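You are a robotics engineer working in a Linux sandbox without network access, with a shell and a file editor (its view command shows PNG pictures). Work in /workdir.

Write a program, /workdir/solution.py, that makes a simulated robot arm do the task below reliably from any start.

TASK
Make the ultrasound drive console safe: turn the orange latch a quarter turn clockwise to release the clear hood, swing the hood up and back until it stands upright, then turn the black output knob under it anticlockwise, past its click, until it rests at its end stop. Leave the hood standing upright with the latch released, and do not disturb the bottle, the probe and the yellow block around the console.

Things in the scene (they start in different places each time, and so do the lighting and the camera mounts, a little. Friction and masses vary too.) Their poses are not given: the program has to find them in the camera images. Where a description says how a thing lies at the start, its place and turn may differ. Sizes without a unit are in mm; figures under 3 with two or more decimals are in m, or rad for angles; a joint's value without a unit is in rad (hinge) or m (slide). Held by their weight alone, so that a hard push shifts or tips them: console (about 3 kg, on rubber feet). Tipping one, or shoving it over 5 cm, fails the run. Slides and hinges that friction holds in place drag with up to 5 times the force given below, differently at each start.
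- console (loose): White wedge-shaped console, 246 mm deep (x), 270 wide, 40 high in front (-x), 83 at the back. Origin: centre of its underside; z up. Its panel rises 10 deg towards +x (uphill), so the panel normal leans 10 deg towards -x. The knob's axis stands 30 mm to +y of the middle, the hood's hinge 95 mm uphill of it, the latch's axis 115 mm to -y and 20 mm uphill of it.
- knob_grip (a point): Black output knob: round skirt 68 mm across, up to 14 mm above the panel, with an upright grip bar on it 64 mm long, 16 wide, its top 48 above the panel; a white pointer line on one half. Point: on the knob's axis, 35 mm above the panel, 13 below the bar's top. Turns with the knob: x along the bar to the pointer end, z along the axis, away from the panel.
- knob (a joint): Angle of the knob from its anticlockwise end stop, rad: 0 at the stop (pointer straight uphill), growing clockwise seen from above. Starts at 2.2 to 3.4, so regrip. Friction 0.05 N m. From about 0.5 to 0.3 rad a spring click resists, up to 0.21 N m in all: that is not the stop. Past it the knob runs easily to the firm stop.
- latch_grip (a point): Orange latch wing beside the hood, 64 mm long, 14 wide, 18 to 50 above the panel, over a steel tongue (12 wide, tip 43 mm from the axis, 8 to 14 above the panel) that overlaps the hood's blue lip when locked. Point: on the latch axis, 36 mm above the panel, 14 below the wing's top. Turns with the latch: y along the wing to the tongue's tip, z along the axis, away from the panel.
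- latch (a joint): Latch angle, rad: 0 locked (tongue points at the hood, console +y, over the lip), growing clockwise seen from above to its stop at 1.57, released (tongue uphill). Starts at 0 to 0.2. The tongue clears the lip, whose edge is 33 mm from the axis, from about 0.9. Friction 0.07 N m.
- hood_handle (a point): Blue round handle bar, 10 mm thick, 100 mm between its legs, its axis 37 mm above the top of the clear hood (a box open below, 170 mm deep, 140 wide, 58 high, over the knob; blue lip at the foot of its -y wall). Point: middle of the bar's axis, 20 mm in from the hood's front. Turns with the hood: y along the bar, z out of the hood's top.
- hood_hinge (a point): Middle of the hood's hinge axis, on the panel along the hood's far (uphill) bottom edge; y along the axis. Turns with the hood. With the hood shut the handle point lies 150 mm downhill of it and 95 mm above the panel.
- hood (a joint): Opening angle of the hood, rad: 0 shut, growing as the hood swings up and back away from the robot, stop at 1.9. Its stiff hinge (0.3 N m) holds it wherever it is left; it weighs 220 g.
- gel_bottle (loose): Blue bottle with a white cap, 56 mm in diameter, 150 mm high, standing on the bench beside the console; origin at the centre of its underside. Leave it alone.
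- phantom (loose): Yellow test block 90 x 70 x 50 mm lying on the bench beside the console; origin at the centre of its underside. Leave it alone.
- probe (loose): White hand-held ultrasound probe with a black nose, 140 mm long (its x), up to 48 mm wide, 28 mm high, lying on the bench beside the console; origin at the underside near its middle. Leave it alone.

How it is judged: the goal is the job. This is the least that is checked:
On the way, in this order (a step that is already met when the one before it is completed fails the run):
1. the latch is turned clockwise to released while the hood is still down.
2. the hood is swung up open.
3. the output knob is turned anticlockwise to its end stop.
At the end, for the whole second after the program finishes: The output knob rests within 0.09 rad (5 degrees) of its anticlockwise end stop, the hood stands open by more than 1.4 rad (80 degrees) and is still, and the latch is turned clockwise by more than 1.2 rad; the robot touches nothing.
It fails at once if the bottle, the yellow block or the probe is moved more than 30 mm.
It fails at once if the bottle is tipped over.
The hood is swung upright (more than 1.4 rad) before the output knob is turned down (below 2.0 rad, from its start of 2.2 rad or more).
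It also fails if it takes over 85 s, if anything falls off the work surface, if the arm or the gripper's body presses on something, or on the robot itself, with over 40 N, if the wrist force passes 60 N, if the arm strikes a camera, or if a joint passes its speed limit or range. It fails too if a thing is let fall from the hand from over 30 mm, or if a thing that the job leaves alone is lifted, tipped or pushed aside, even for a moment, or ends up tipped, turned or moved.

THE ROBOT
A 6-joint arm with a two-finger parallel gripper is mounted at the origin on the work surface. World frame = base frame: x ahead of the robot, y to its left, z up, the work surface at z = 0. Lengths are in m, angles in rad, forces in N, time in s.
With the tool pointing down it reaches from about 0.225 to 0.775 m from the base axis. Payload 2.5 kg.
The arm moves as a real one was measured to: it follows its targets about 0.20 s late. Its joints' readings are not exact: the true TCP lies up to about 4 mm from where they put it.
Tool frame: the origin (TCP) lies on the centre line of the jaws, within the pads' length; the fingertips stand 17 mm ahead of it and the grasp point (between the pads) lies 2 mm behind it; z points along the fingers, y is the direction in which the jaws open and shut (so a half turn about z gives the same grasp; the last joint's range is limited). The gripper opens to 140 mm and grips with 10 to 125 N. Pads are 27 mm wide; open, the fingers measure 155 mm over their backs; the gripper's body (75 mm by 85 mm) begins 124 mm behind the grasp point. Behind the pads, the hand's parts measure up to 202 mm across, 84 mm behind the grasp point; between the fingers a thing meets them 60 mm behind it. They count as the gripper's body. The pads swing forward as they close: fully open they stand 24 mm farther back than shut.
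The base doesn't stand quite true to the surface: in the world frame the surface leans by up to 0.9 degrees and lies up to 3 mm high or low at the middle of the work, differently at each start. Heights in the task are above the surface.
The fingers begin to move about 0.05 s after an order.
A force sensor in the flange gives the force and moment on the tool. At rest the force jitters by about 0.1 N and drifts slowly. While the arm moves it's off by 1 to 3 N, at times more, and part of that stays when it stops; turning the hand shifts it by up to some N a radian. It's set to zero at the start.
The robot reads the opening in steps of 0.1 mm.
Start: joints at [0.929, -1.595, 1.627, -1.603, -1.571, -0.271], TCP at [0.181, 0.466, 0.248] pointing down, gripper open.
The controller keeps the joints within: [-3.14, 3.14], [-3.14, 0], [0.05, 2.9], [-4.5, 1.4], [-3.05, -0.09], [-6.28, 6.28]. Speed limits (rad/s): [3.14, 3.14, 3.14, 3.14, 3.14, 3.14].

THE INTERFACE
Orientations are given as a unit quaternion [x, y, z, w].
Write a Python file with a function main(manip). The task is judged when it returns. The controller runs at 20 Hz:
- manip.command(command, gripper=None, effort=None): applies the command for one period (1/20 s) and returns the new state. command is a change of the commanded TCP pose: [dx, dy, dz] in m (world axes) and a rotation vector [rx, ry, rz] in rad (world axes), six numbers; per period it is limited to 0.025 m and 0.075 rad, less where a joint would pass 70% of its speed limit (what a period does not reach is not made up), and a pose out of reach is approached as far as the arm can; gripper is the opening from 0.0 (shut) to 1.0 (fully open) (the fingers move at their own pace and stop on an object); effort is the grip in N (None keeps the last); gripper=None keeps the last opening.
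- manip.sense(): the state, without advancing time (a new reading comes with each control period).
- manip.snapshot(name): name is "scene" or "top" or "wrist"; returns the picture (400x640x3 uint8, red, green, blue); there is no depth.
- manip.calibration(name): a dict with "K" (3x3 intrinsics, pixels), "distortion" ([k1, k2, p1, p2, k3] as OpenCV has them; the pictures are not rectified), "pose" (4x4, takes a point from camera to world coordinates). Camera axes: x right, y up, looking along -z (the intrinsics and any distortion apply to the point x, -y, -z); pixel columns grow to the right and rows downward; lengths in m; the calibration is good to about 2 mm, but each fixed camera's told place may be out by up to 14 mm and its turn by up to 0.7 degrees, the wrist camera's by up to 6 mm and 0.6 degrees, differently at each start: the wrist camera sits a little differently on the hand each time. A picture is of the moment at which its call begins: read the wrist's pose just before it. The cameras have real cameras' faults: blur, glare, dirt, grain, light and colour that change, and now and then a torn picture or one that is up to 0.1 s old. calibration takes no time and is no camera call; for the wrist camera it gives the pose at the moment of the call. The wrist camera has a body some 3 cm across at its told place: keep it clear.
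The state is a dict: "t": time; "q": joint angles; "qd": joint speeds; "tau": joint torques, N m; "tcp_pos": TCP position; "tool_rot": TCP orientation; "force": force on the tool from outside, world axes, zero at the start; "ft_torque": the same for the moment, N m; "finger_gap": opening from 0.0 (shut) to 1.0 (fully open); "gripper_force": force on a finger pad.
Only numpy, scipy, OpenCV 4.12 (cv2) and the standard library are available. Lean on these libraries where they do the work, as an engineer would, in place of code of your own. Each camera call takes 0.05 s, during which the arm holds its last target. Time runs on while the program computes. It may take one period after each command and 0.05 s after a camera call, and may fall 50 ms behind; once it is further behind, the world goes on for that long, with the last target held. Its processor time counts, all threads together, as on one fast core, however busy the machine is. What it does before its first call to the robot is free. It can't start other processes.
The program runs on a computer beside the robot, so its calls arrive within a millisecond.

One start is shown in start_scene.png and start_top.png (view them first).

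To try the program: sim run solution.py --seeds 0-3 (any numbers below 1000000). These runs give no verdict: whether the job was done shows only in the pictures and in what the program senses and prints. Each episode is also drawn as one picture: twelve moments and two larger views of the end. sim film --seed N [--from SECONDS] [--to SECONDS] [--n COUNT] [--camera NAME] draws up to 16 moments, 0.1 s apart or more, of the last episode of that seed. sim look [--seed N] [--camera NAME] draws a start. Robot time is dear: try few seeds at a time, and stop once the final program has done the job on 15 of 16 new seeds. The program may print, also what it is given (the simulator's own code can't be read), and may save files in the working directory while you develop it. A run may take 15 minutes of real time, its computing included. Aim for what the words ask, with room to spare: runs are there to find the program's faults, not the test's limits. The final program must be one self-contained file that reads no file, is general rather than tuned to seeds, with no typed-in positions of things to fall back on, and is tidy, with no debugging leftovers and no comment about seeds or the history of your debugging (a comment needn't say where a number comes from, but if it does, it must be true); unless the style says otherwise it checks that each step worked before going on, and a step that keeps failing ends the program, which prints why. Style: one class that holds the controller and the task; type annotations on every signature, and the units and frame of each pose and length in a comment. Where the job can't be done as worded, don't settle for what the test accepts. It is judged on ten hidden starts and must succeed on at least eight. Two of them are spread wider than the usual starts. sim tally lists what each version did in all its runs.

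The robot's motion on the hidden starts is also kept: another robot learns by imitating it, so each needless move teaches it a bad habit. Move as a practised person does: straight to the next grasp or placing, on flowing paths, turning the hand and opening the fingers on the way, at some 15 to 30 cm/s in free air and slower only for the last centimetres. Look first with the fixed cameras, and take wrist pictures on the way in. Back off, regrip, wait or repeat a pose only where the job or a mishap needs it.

View /workdir/start_scene.png

View /workdir/start_top.png

```bash
cd /workdir; ls -la; sim --help; sim run --help; sim look --help; sim film --help; nproc; python3 -c "import cv2, scipy, numpy; print(cv2.__version__, scipy.__version__, numpy.__version__)"; python3 -c "import matplotlib"
```

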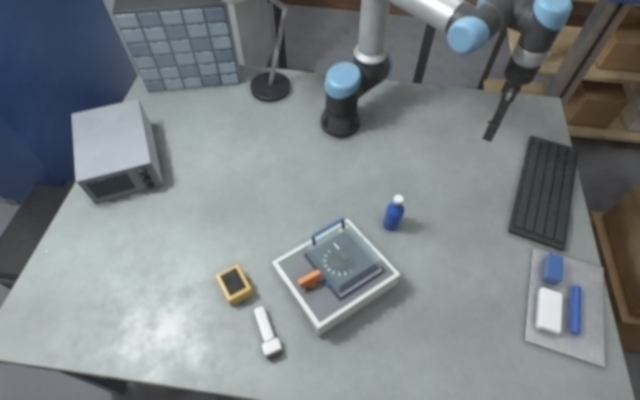

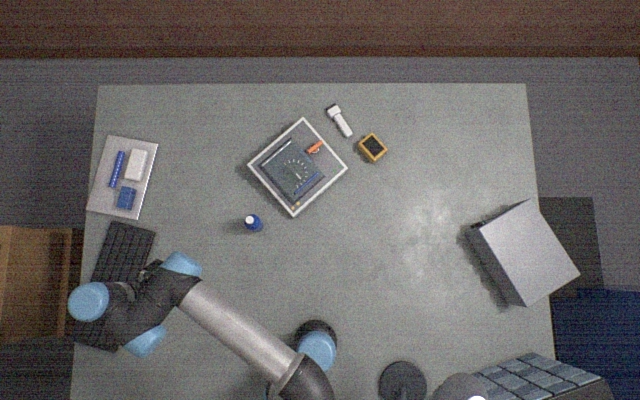

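```text
total 740
drwxr-xr-x  3 agent agent   4096 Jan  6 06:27 .
drwxr-xr-x 23 root  root    4096 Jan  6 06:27 ..
drwxr-xr-x  2 agent agent   4096 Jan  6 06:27 pics
-rw-r--r--  1 agent agent 260569 Jan  1  1970 start_scene.png
-rw-r--r--  1 agent agent 480330 Jan  1  1970 start_top.png
usage: sim [-h] {run,look,film,tally} ...

positional arguments:
  {run,look,film,tally}

options:
  -h, --help            show this help message and exit
usage: sim run [-h] [--seeds SEEDS] [--film] program

positional arguments:
  program

options:
  -h, --help     show this help message and exit
  --seeds SEEDS
  --film
usage: sim look [-h] [--seed SEED] [--camera CAMERA]

options:
  -h, --help       show this help message and exit
  --seed SEED
  --camera CAMERA
usage: sim film [-h] [--seed SEED] [--from START] [--to STOP] [--n N]
                [--camera CAMERA]

options:
  -h, --help       show this help message and exit
  --seed SEED
  --from START
  --to STOP
  --n N
  --camera CAMERA
4
4.12.0 1.16.1 2.3.5
Traceback (most recent call last):
  File "<string>", line 1, in <module>
    import matplotlib
ModuleNotFoundError: No module named 'matplotlib'
```

```bash
cd /workdir; for s in 0 1 2; do sim look --seed $s; done; sim look --seed 0 --camera wrist; ls pics; sim tally
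```

```text
picture: /workdir/pics/look_1.png
picture: /workdir/pics/look_2.png
picture: /workdir/pics/look_3.png
picture: /workdir/pics/look_4.png
look_1.png
look_2.png
look_3.png
look_4.png
no runs yet
```

View /workdir/pics/look_1.png

View /workdir/pics/look_2.png

View /workdir/pics/look_4.png

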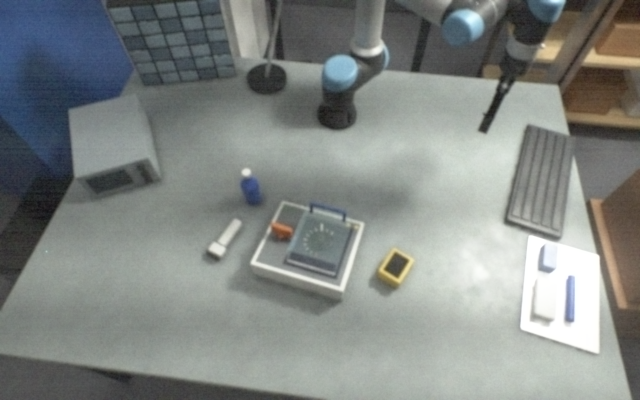

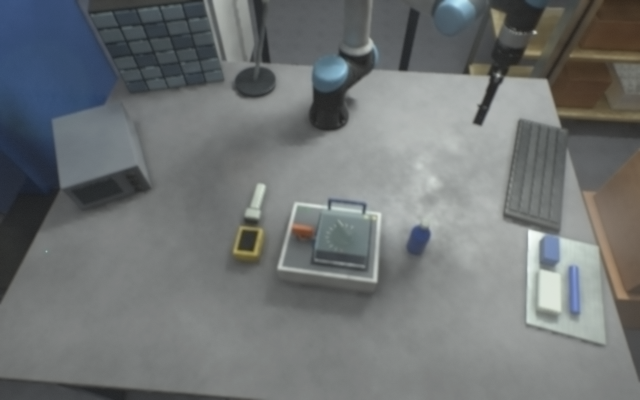

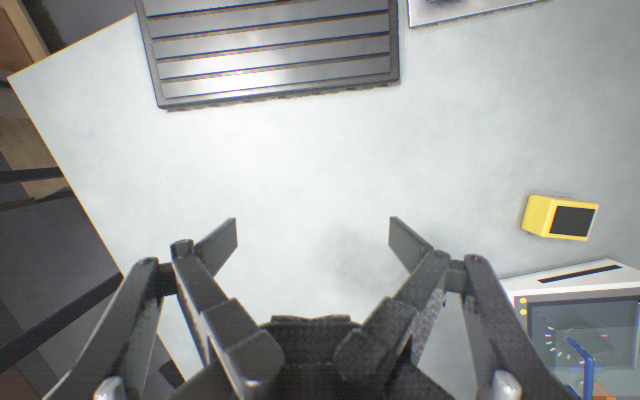

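```bash
cd /workdir; mkdir -p dev data; cat > dev/grab.py <<'E'
import numpy as np, pickle, time, os
def main(manip):
    d={}
    s=manip.sense(); d['state']=s
    for n in ('scene','top','wrist'):
        d[n]=dict(cal=manip.calibration(n), imgs=[manip.snapshot(n) for _ in range(3)])
    k=len([f for f in os.listdir('/workdir/data') if f.startswith('start')])
    pickle.dump(d,open('/workdir/data/start_%d.pkl'%time.time_ns(),'wb'))
    np.set_printoptions(precision=4,suppress=True)
    if k==0:
        print(s)
        for n in ('scene','top','wrist'): print(n,d[n]['cal'])
E
sim run dev/grab.py --seeds 0-11; ls data
```

```text
seed 0: ran (1.75 s)
  peaks (forces smoothed over 0.04 s; joint_speed as a share of its limit): {'wrist_N': 0.02, 'joint_speed': 0.0}
  printed:
    {'t': 0.0, 'q': array([ 0.9287, -1.5945,  1.6272, -1.6035, -1.5708, -0.2713]), 'qd': array([ 0.0009, -0.0006, -0.0016, -0.0008, -0.0014, -0.0003]), 'tau': array([  0.0015, -22.6475, -23.7002,  -2.659 ,  -0.0057,   0.0093]), 'tcp_pos': array([0.1812, 0.466 , 0.2482]), 'tool_rot': array([0.8253, 0.5646, 0.    , 0.    ]), 'force': array([0., 0., 0.]), 'ft_torque': array([-0.0001, -0.001 ,  0.0006]), 'gripper_force': 0.0, 'finger_gap': 1.0004285714285712}
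    scene {'K': array([[414.3333,   0.    , 324.2778],
           [  0.    , 414.3333, 203.2778],
           [  0.    ,   0.    ,   1.    ]]), 'distortion': array([0.02, 0.  , 0.  , 0.  , 0.  ]), 'pose': array([[-0.1263, -0.84  ,  0.5276,  1.1036],
           [ 0.9918, -0.1174,  0.0504,  0.0788],
           [ 0.0196,  0.5297,  0.848 ,  1.1705],
           [ 0.    ,  0.    ,  0.    ,  1.    ]])}
    top {'K': array([[388.57,   0.  , 314.81],
           [  0.  , 388.52, 204.15],
           [  0.  ,   0.  ,   1.  ]]), 'distortion': array([-0.0498,  0.0519, -0.0003,  0.0008, -0.0152]), 'pose': array([[-0.013 ,  0.9877, -0.1559,  0.2643],
           [-0.9999, -0.014 , -0.0055, -0.0106],
           [-0.0076,  0.1558,  0.9878,  1.3999],
           [ 0.    ,  0.    ,  0.    ,  1.    ]])}
    wrist {'K': array([[225.6333,   0.    , 316.    ],
           [  0.    , 241.1667, 197.    ],
           [  0.    ,   0.    ,   1.    ]]), 'distortion': array([0., 0., 0., 0., 0.]), 'pose': array([[ 0.932 ,  0.3541,  0.0772,  0.2103],
           [-0.3624,  0.912 ,  0.192 ,  0.5283],
           [-0.0024, -0.2069,  0.9784,  0.4553],
           [ 0.    ,  0.    ,  0.    ,  1.    ]])}
seed 1: ran (1.75 s)
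  peaks (forces smoothed over 0.04 s; joint_speed as a share of its limit): {'wrist_N': 0.02, 'joint_speed': 0.0}
seed 2: ran (1.75 s)
  peaks (forces smoothed over 0.04 s; joint_speed as a share of its limit): {'wrist_N': 0.03, 'joint_speed': 0.0}
seed 3: ran (1.75 s)
  peaks (forces smoothed over 0.04 s; joint_speed as a share of its limit): {'wrist_N': 0.02, 'joint_speed': 0.0}
seed 4: ran (1.75 s)
  peaks (forces smoothed over 0.04 s; joint_speed as a share of its limit): {'wrist_N': 0.02, 'joint_speed': 0.0}
seed 5: ran (1.75 s)
  peaks (forces smoothed over 0.04 s; joint_speed as a share of its limit): {'wrist_N': 0.04, 'joint_speed': 0.0}
seed 6: ran (1.75 s)
  peaks (forces smoothed over 0.04 s; joint_speed as a share of its limit): {'wrist_N': 0.02, 'joint_speed': 0.0}
seed 7: ran (1.75 s)
  peaks (forces smoothed over 0.04 s; joint_speed as a share of its limit): {'wrist_N': 0.04, 'joint_speed': 0.0}
seed 8: ran (1.75 s)
  peaks (forces smoothed over 0.04 s; joint_speed as a share of its limit): {'wrist_N': 0.02, 'joint_speed': 0.0}
seed 9: ran (1.75 s)
  peaks (forces smoothed over 0.04 s; joint_speed as a share of its limit): {'wrist_N': 0.02, 'joint_speed': 0.0}
seed 10: ran (1.75 s)
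  peaks (forces smoothed over 0.04 s; joint_speed as a share of its limit): {'wrist_N': 0.03, 'joint_speed': 0.0}
seed 11: ran (1.75 s)
  peaks (forces smoothed over 0.04 s; joint_speed as a share of its limit): {'wrist_N': 0.03, 'joint_speed': 0.0}
12 run
start_1799216867332309526.pkl
start_1799216867463955710.pkl
start_1799216868078147569.pkl
start_1799216868732466247.pkl
start_1799216873160109694.pkl
start_1799216873301827946.pkl
start_1799216874430339313.pkl
start_1799216874465215278.pkl
start_1799216878773980930.pkl
start_1799216879247282458.pkl
start_1799216880404842126.pkl
start_1799216880603251478.pkl
```

```bash
cd /workdir; cat > dev/m1.py <<'E'
import numpy as np, pickle, glob, cv2
from scipy.spatial.transform import Rotation as R
np.set_printoptions(precision=4,suppress=True)
T=[];S=[]
for f in sorted(glob.glob('data/start_*')):
    d=pickle.load(open(f,'rb'))
    T.append(cv2.resize(d['top']['imgs'][0][70:270,190:450,::-1],None,fx=1.8,fy=1.8,interpolation=cv2.INTER_CUBIC))
    S.append(cv2.resize(d['scene']['imgs'][0][160:360,190:450,::-1],None,fx=1.8,fy=1.8,interpolation=cv2.INTER_CUBIC))
    s=d['state'];M=np.eye(4);M[:3,:3]=R.from_quat(s['tool_rot']).as_matrix();M[:3,3]=s['tcp_pos']
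    X=np.linalg.inv(M)@d['wrist']['cal']['pose']
    print(X[:3,3],R.from_matrix(X[:3,:3]).as_euler('xyz',degrees=True),d['top']['cal']['pose'][:3,3],d['scene']['cal']['pose'][:3,3])
print(X)
for n,L in (('top',T),('scene',S)):
    cv2.imwrite(f'pics/m_{n}.png',np.vstack([np.hstack(L[i:i+4]) for i in (0,4,8)]))
E
python3 dev/m1.py
```

View /workdir/pics/m_top.png

View /workdir/pics/m_scene.png

```text
[ 0.0686  0.0046 -0.2071] [168.057   -0.1366  90.0031] [ 0.2643 -0.0106  1.3999] [1.1036 0.0788 1.1705]
[ 0.0686  0.0046 -0.2071] [168.057   -0.1366  90.0031] [0.2512 0.013  1.4252] [1.117  0.0892 1.1473]
[ 0.0686  0.0046 -0.2071] [168.057   -0.1366  90.0031] [0.2541 0.0159 1.4144] [1.1234 0.0704 1.113 ]
[ 0.0686  0.0046 -0.2071] [168.057   -0.1365  90.0031] [0.2459 0.0054 1.4201] [1.1048 0.0825 1.1549]
[ 0.0686  0.0046 -0.2071] [168.057   -0.1366  90.0038] [0.251  0.0059 1.4011] [1.1138 0.0666 1.1497]
[ 0.0686  0.0046 -0.2071] [168.057   -0.1366  90.0031] [0.2517 0.0042 1.4167] [1.1288 0.1132 1.1504]
[ 0.0686  0.0046 -0.2071] [168.057   -0.1366  90.0024] [ 0.2894 -0.0037  1.4142] [1.1192 0.0864 1.1544]
[ 0.0686  0.0046 -0.2071] [168.057   -0.1366  90.0038] [ 0.2215 -0.016   1.3976] [1.0875 0.0642 1.13  ]
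[ 0.0686  0.0046 -0.2071] [168.057   -0.1366  90.0031] [0.2799 0.0185 1.4152] [1.1471 0.0939 1.1187]
[ 0.0686  0.0046 -0.2071] [168.057   -0.1366  90.0031] [0.2705 0.0235 1.4217] [1.1174 0.106  1.1285]
[ 0.0686  0.0046 -0.2071] [168.057   -0.1366  90.0038] [ 0.2927 -0.0105  1.427 ] [1.1181 0.0942 1.1447]
[ 0.0686  0.0046 -0.2071] [168.0564  -0.1367  90.0031] [0.235  0.0108 1.4218] [1.0899 0.1127 1.1469]
[[-0.0001  0.9784  0.2069  0.0686]
 [ 1.     -0.0004  0.0023  0.0046]
 [ 0.0024  0.2069 -0.9783 -0.2071]
 [ 0.      0.      0.      1.    ]]
```

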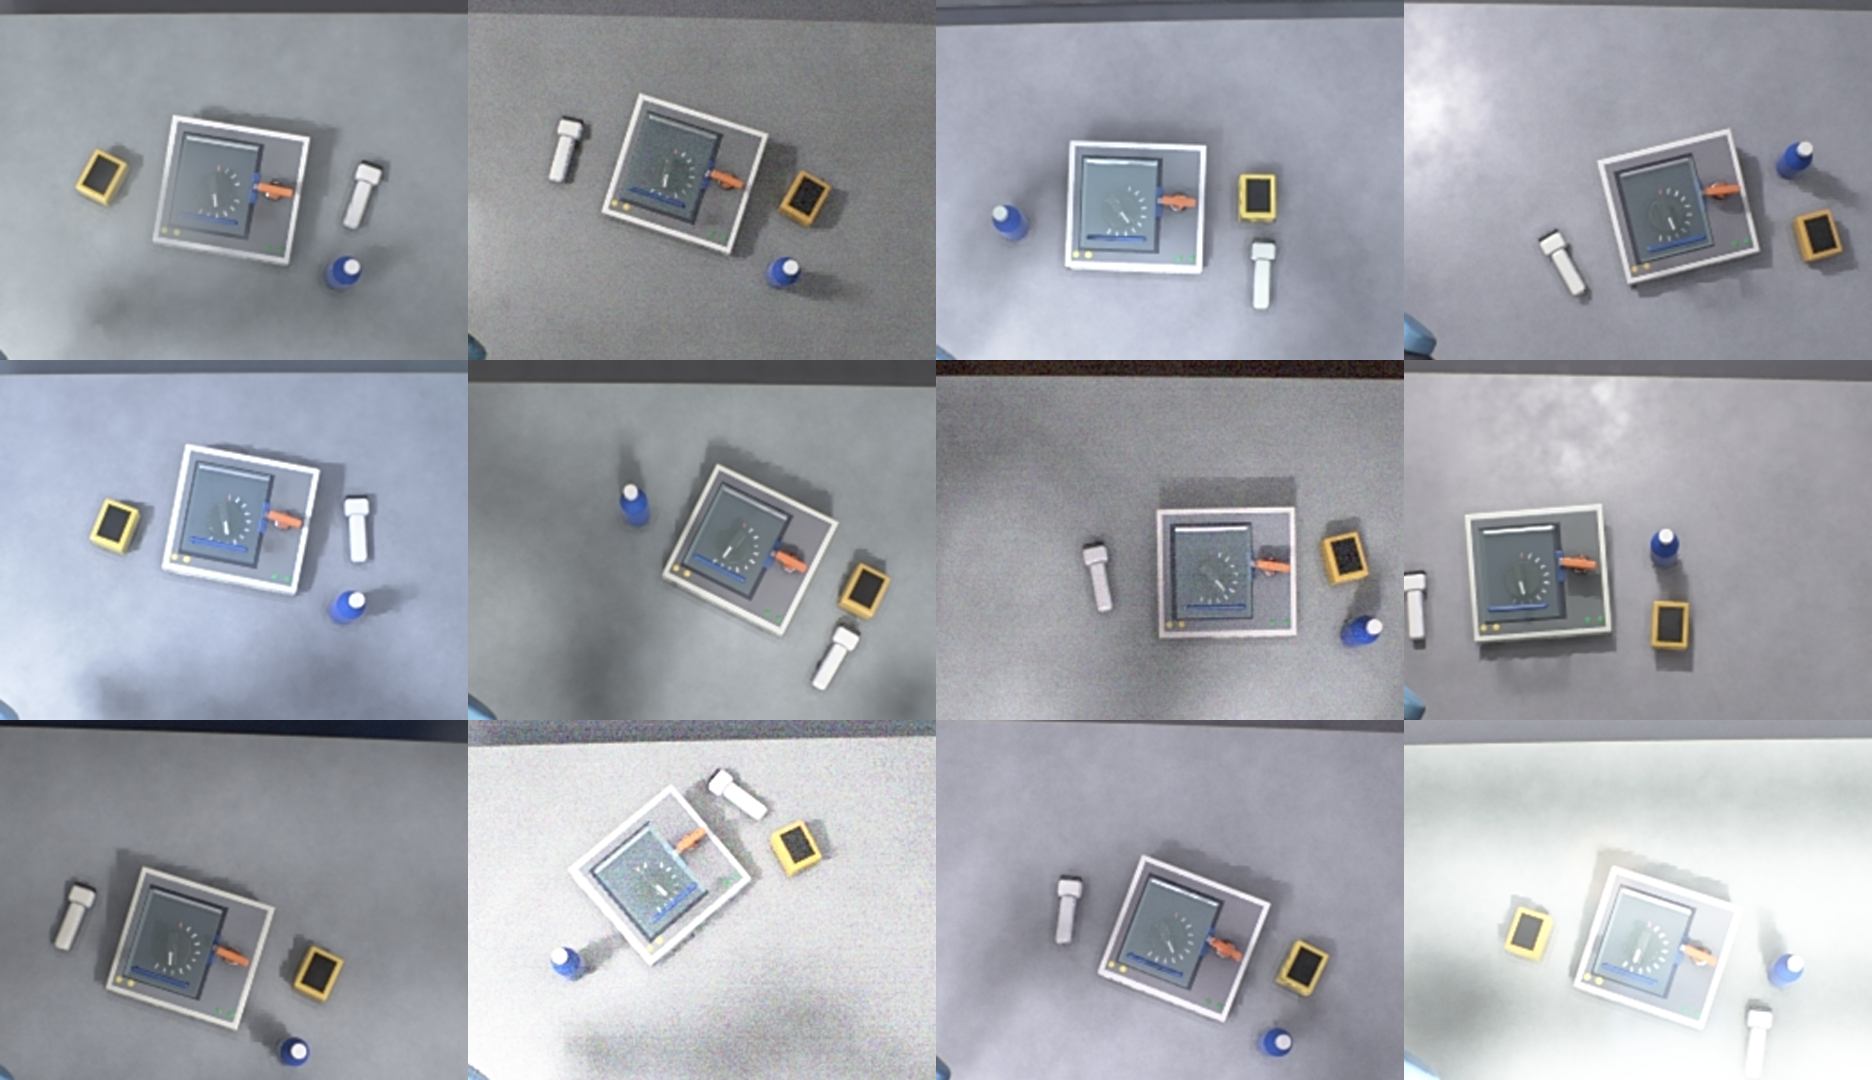

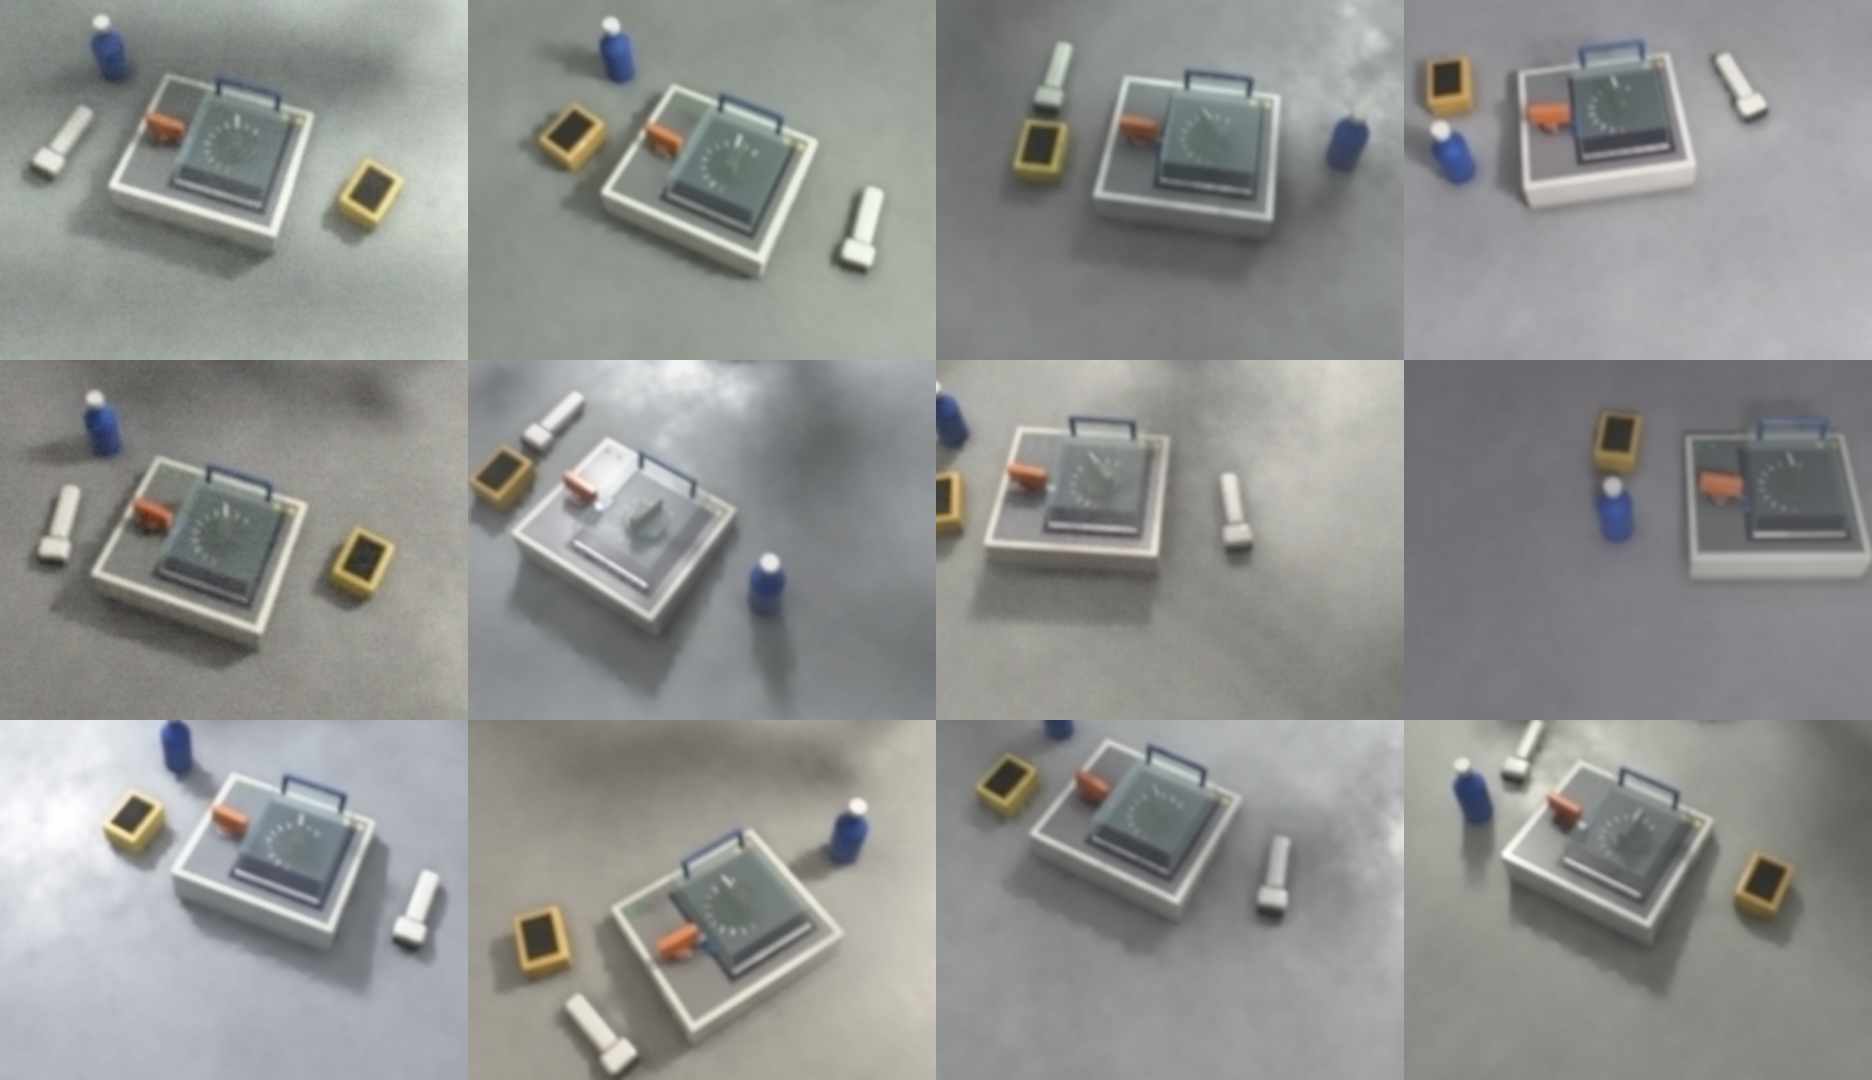

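```bash
cd /workdir; cat > dev/coarse.py <<'E'
import numpy as np, cv2
from scipy.spatial.transform import Rotation as R
FLIP=np.diag([1.,-1,-1,1])
def pose(p=(0,0,0),r=(0,0,0)):
    T=np.eye(4);T[:3,:3]=R.from_rotvec(r).as_matrix();T[:3,3]=p;return T
PANEL=pose((0,0,.0615),(0,-np.radians(10),0))
def ap(T,p): return p@T[:3,:3].T+T[:3,3]
def project(cal,pts,T=None):
    c=ap(np.linalg.inv((cal['pose'] if T is None else T)@FLIP),pts)
    x,y=c[...,0]/c[...,2],c[...,1]/c[...,2];k1,k2,p1,p2,k3=cal['distortion'];r=x*x+y*y
    g=1+r*(k1+r*(k2+r*k3));K=cal['K']
    return np.stack([K[0,0]*(x*g+2*p1*x*y+p2*(r+2*x*x))+K[0,2],K[1,1]*(y*g+p1*(r+2*y*y)+2*p2*x*y)+K[1,2]],-1)
def rect(hx,hy,n,z=0):
    t=np.linspace(-.9,.9,n);o=np.ones(n)
    return np.vstack([np.c_[t*hx,o*hy,o*z],np.c_[t*hx,-o*hy,o*z],np.c_[o*hx,t*hy,o*z],np.c_[-o*hx,t*hy,o*z]])
def line(a,b,n): return np.linspace(a,b,n)
def samp(im,uv): return cv2.remap(im,uv.astype(np.float32),None,cv2.INTER_LINEAR,borderMode=cv2.BORDER_REPLICATE)
def feats(img):
    f=cv2.GaussianBlur(img.astype(np.float32),(0,0),1.2)+10
    L=np.log(f); r,g,b=L[...,0],L[...,1],L[...,2]
    o=r-g; o=o-np.median(o[::8,::8]); bl=b-r; bl=bl-np.median(bl[::8,::8])
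    return L.mean(2),np.clip(o,0,.5),np.clip(bl,0,.5)
def search(views,step=.008):
    best=None
    F=[(cal,feats(img)) for cal,img in views]
    # orange candidates on the plane of the latch
    gx,gy=np.meshgrid(np.arange(.2,.9,.005),np.arange(-.5,.5,.005),indexing='ij')
    G=np.stack([gx,gy,np.full_like(gx,.105)],-1)
    O=sum(samp(f[1],project(cal,G)) for cal,f in F)
    O=cv2.GaussianBlur(O,(0,0),2)
    pk=np.argwhere((O==cv2.dilate(O,np.ones((9,9))))&(O>.05))
    pk=sorted(pk,key=lambda i:-O[tuple(i)])[:3]
    latch=ap(PANEL,np.array([.02,-.085,.04]))
    rim,inner=ap(PANEL,rect(.12,.13,6)),ap(PANEL,rect(.105,.115,6))
    hd=ap(PANEL,line((-.055,-.015,.095),(-.055,.075,.095),6)); wing=ap(PANEL,line((.02,-.11,.045),(.02,-.06,.045),4))
    P=np.vstack([rim,inner,hd,wing])
    res=[]
    for i in pk:
        yaw=np.radians(np.arange(-180,180,4.));d=np.arange(-2,3)*step
        Rm=R.from_euler('z',yaw).as_matrix()
        dx,dy,k=[a.ravel() for a in np.meshgrid(d,d,np.arange(len(yaw)))]
        org=G[tuple(i)]-Rm[k]@latch+np.c_[dx,dy,0*dx];org[:,2]=0
        W=np.einsum('nij,pj->npi',Rm,P)[k]+org[:,None]
        s=0
        for cal,f in F:
            uv=project(cal,W)
            l=samp(f[0],uv[:,:48]);s=s+np.clip(l[:,:24]-l[:,24:],-.3,.3).mean(1)*2+samp(f[2],uv[:,48:54]).mean(1)*.5+samp(f[1],uv[:,54:]).mean(1)*.5
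        j=s.argmax();res.append((s[j],org[j,0],org[j,1],yaw[k[j]]))
    return sorted(res,reverse=True)
if __name__=='__main__':
    import pickle,glob,time
    np.set_printoptions(precision=3,suppress=True)
    for f in sorted(glob.glob('data/start_*')):
        d=pickle.load(open(f,'rb'));t=time.process_time()
        r=search([(d[n]['cal'],d[n]['imgs'][0]) for n in ('top','scene')])
        print(np.array(r).ravel(),time.process_time()-t)
E
python3 dev/coarse.py
cat > dev/m2.py <<'E'
import numpy as np, pickle, glob, cv2
L=[pickle.load(open(f,'rb'))['wrist']['imgs'][0][...,::-1] for f in sorted(glob.glob('data/start_*'))]
cv2.imwrite(f'pics/m_w.png',np.vstack([np.hstack(L[i:i+3]) for i in (0,3,6,9)]))
E
python3 dev/m2.py
```

View /workdir/pics/m_w.png

```text
[ 1.046  0.551 -0.009 -0.14   0.389  0.622  0.132  2.932  0.263  0.563
  0.159  2.862] 0.18637556999999993
[ 1.066  0.606  0.03  -0.279  0.475  0.53  -0.124  0.489  0.452  0.525
 -0.147  0.698] 0.041876874999999925
[ 0.665  0.525  0.071 -0.07   0.356  0.622 -0.088 -0.768  0.303  0.663
 -0.09  -0.209] 0.036867694000000006
[ 1.283  0.519 -0.077  0.279  0.438  0.568 -0.325 -1.326  0.39   0.567
 -0.341 -2.025] 0.037608505000000014
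[ 1.449  0.628 -0.034 -0.209  0.393  0.716  0.199 -1.745  0.304  0.536
  0.232  1.396] 0.03610777200000004
[ 1.086  0.574 -0.089 -0.489  0.466  0.523 -0.201 -0.489  0.367  0.603
  0.062 -1.676] 0.0319978110000001
[ 1.13   0.539 -0.131  0.07   0.547  0.491 -0.306  1.326  0.444  0.515
 -0.331  1.047] 0.032928781000000074
[ 1.133  0.519  0.212  0.07   0.432  0.487  0.036 -0.279  0.374  0.507
  0.019 -1.326] 0.03179206099999998
[ 1.115  0.496  0.06  -0.279  0.446  0.394 -0.172  1.326  0.396  0.468
 -0.105  0.908] 0.032061843000000145
[ 0.97   0.656  0.075  0.698  0.338  0.703 -0.095 -0.279  0.273  0.816
 -0.136 -0.977] 0.03900802400000014
[ 1.341  0.492 -0.044 -0.349  0.532  0.455 -0.17  -0.279  0.449  0.44
 -0.209  0.838] 0.03771367300000006
[ 0.807  0.489 -0.044 -0.349  0.296  0.534  0.111  2.793  0.285  0.586
  0.095  2.793] 0.03386139500000018
```

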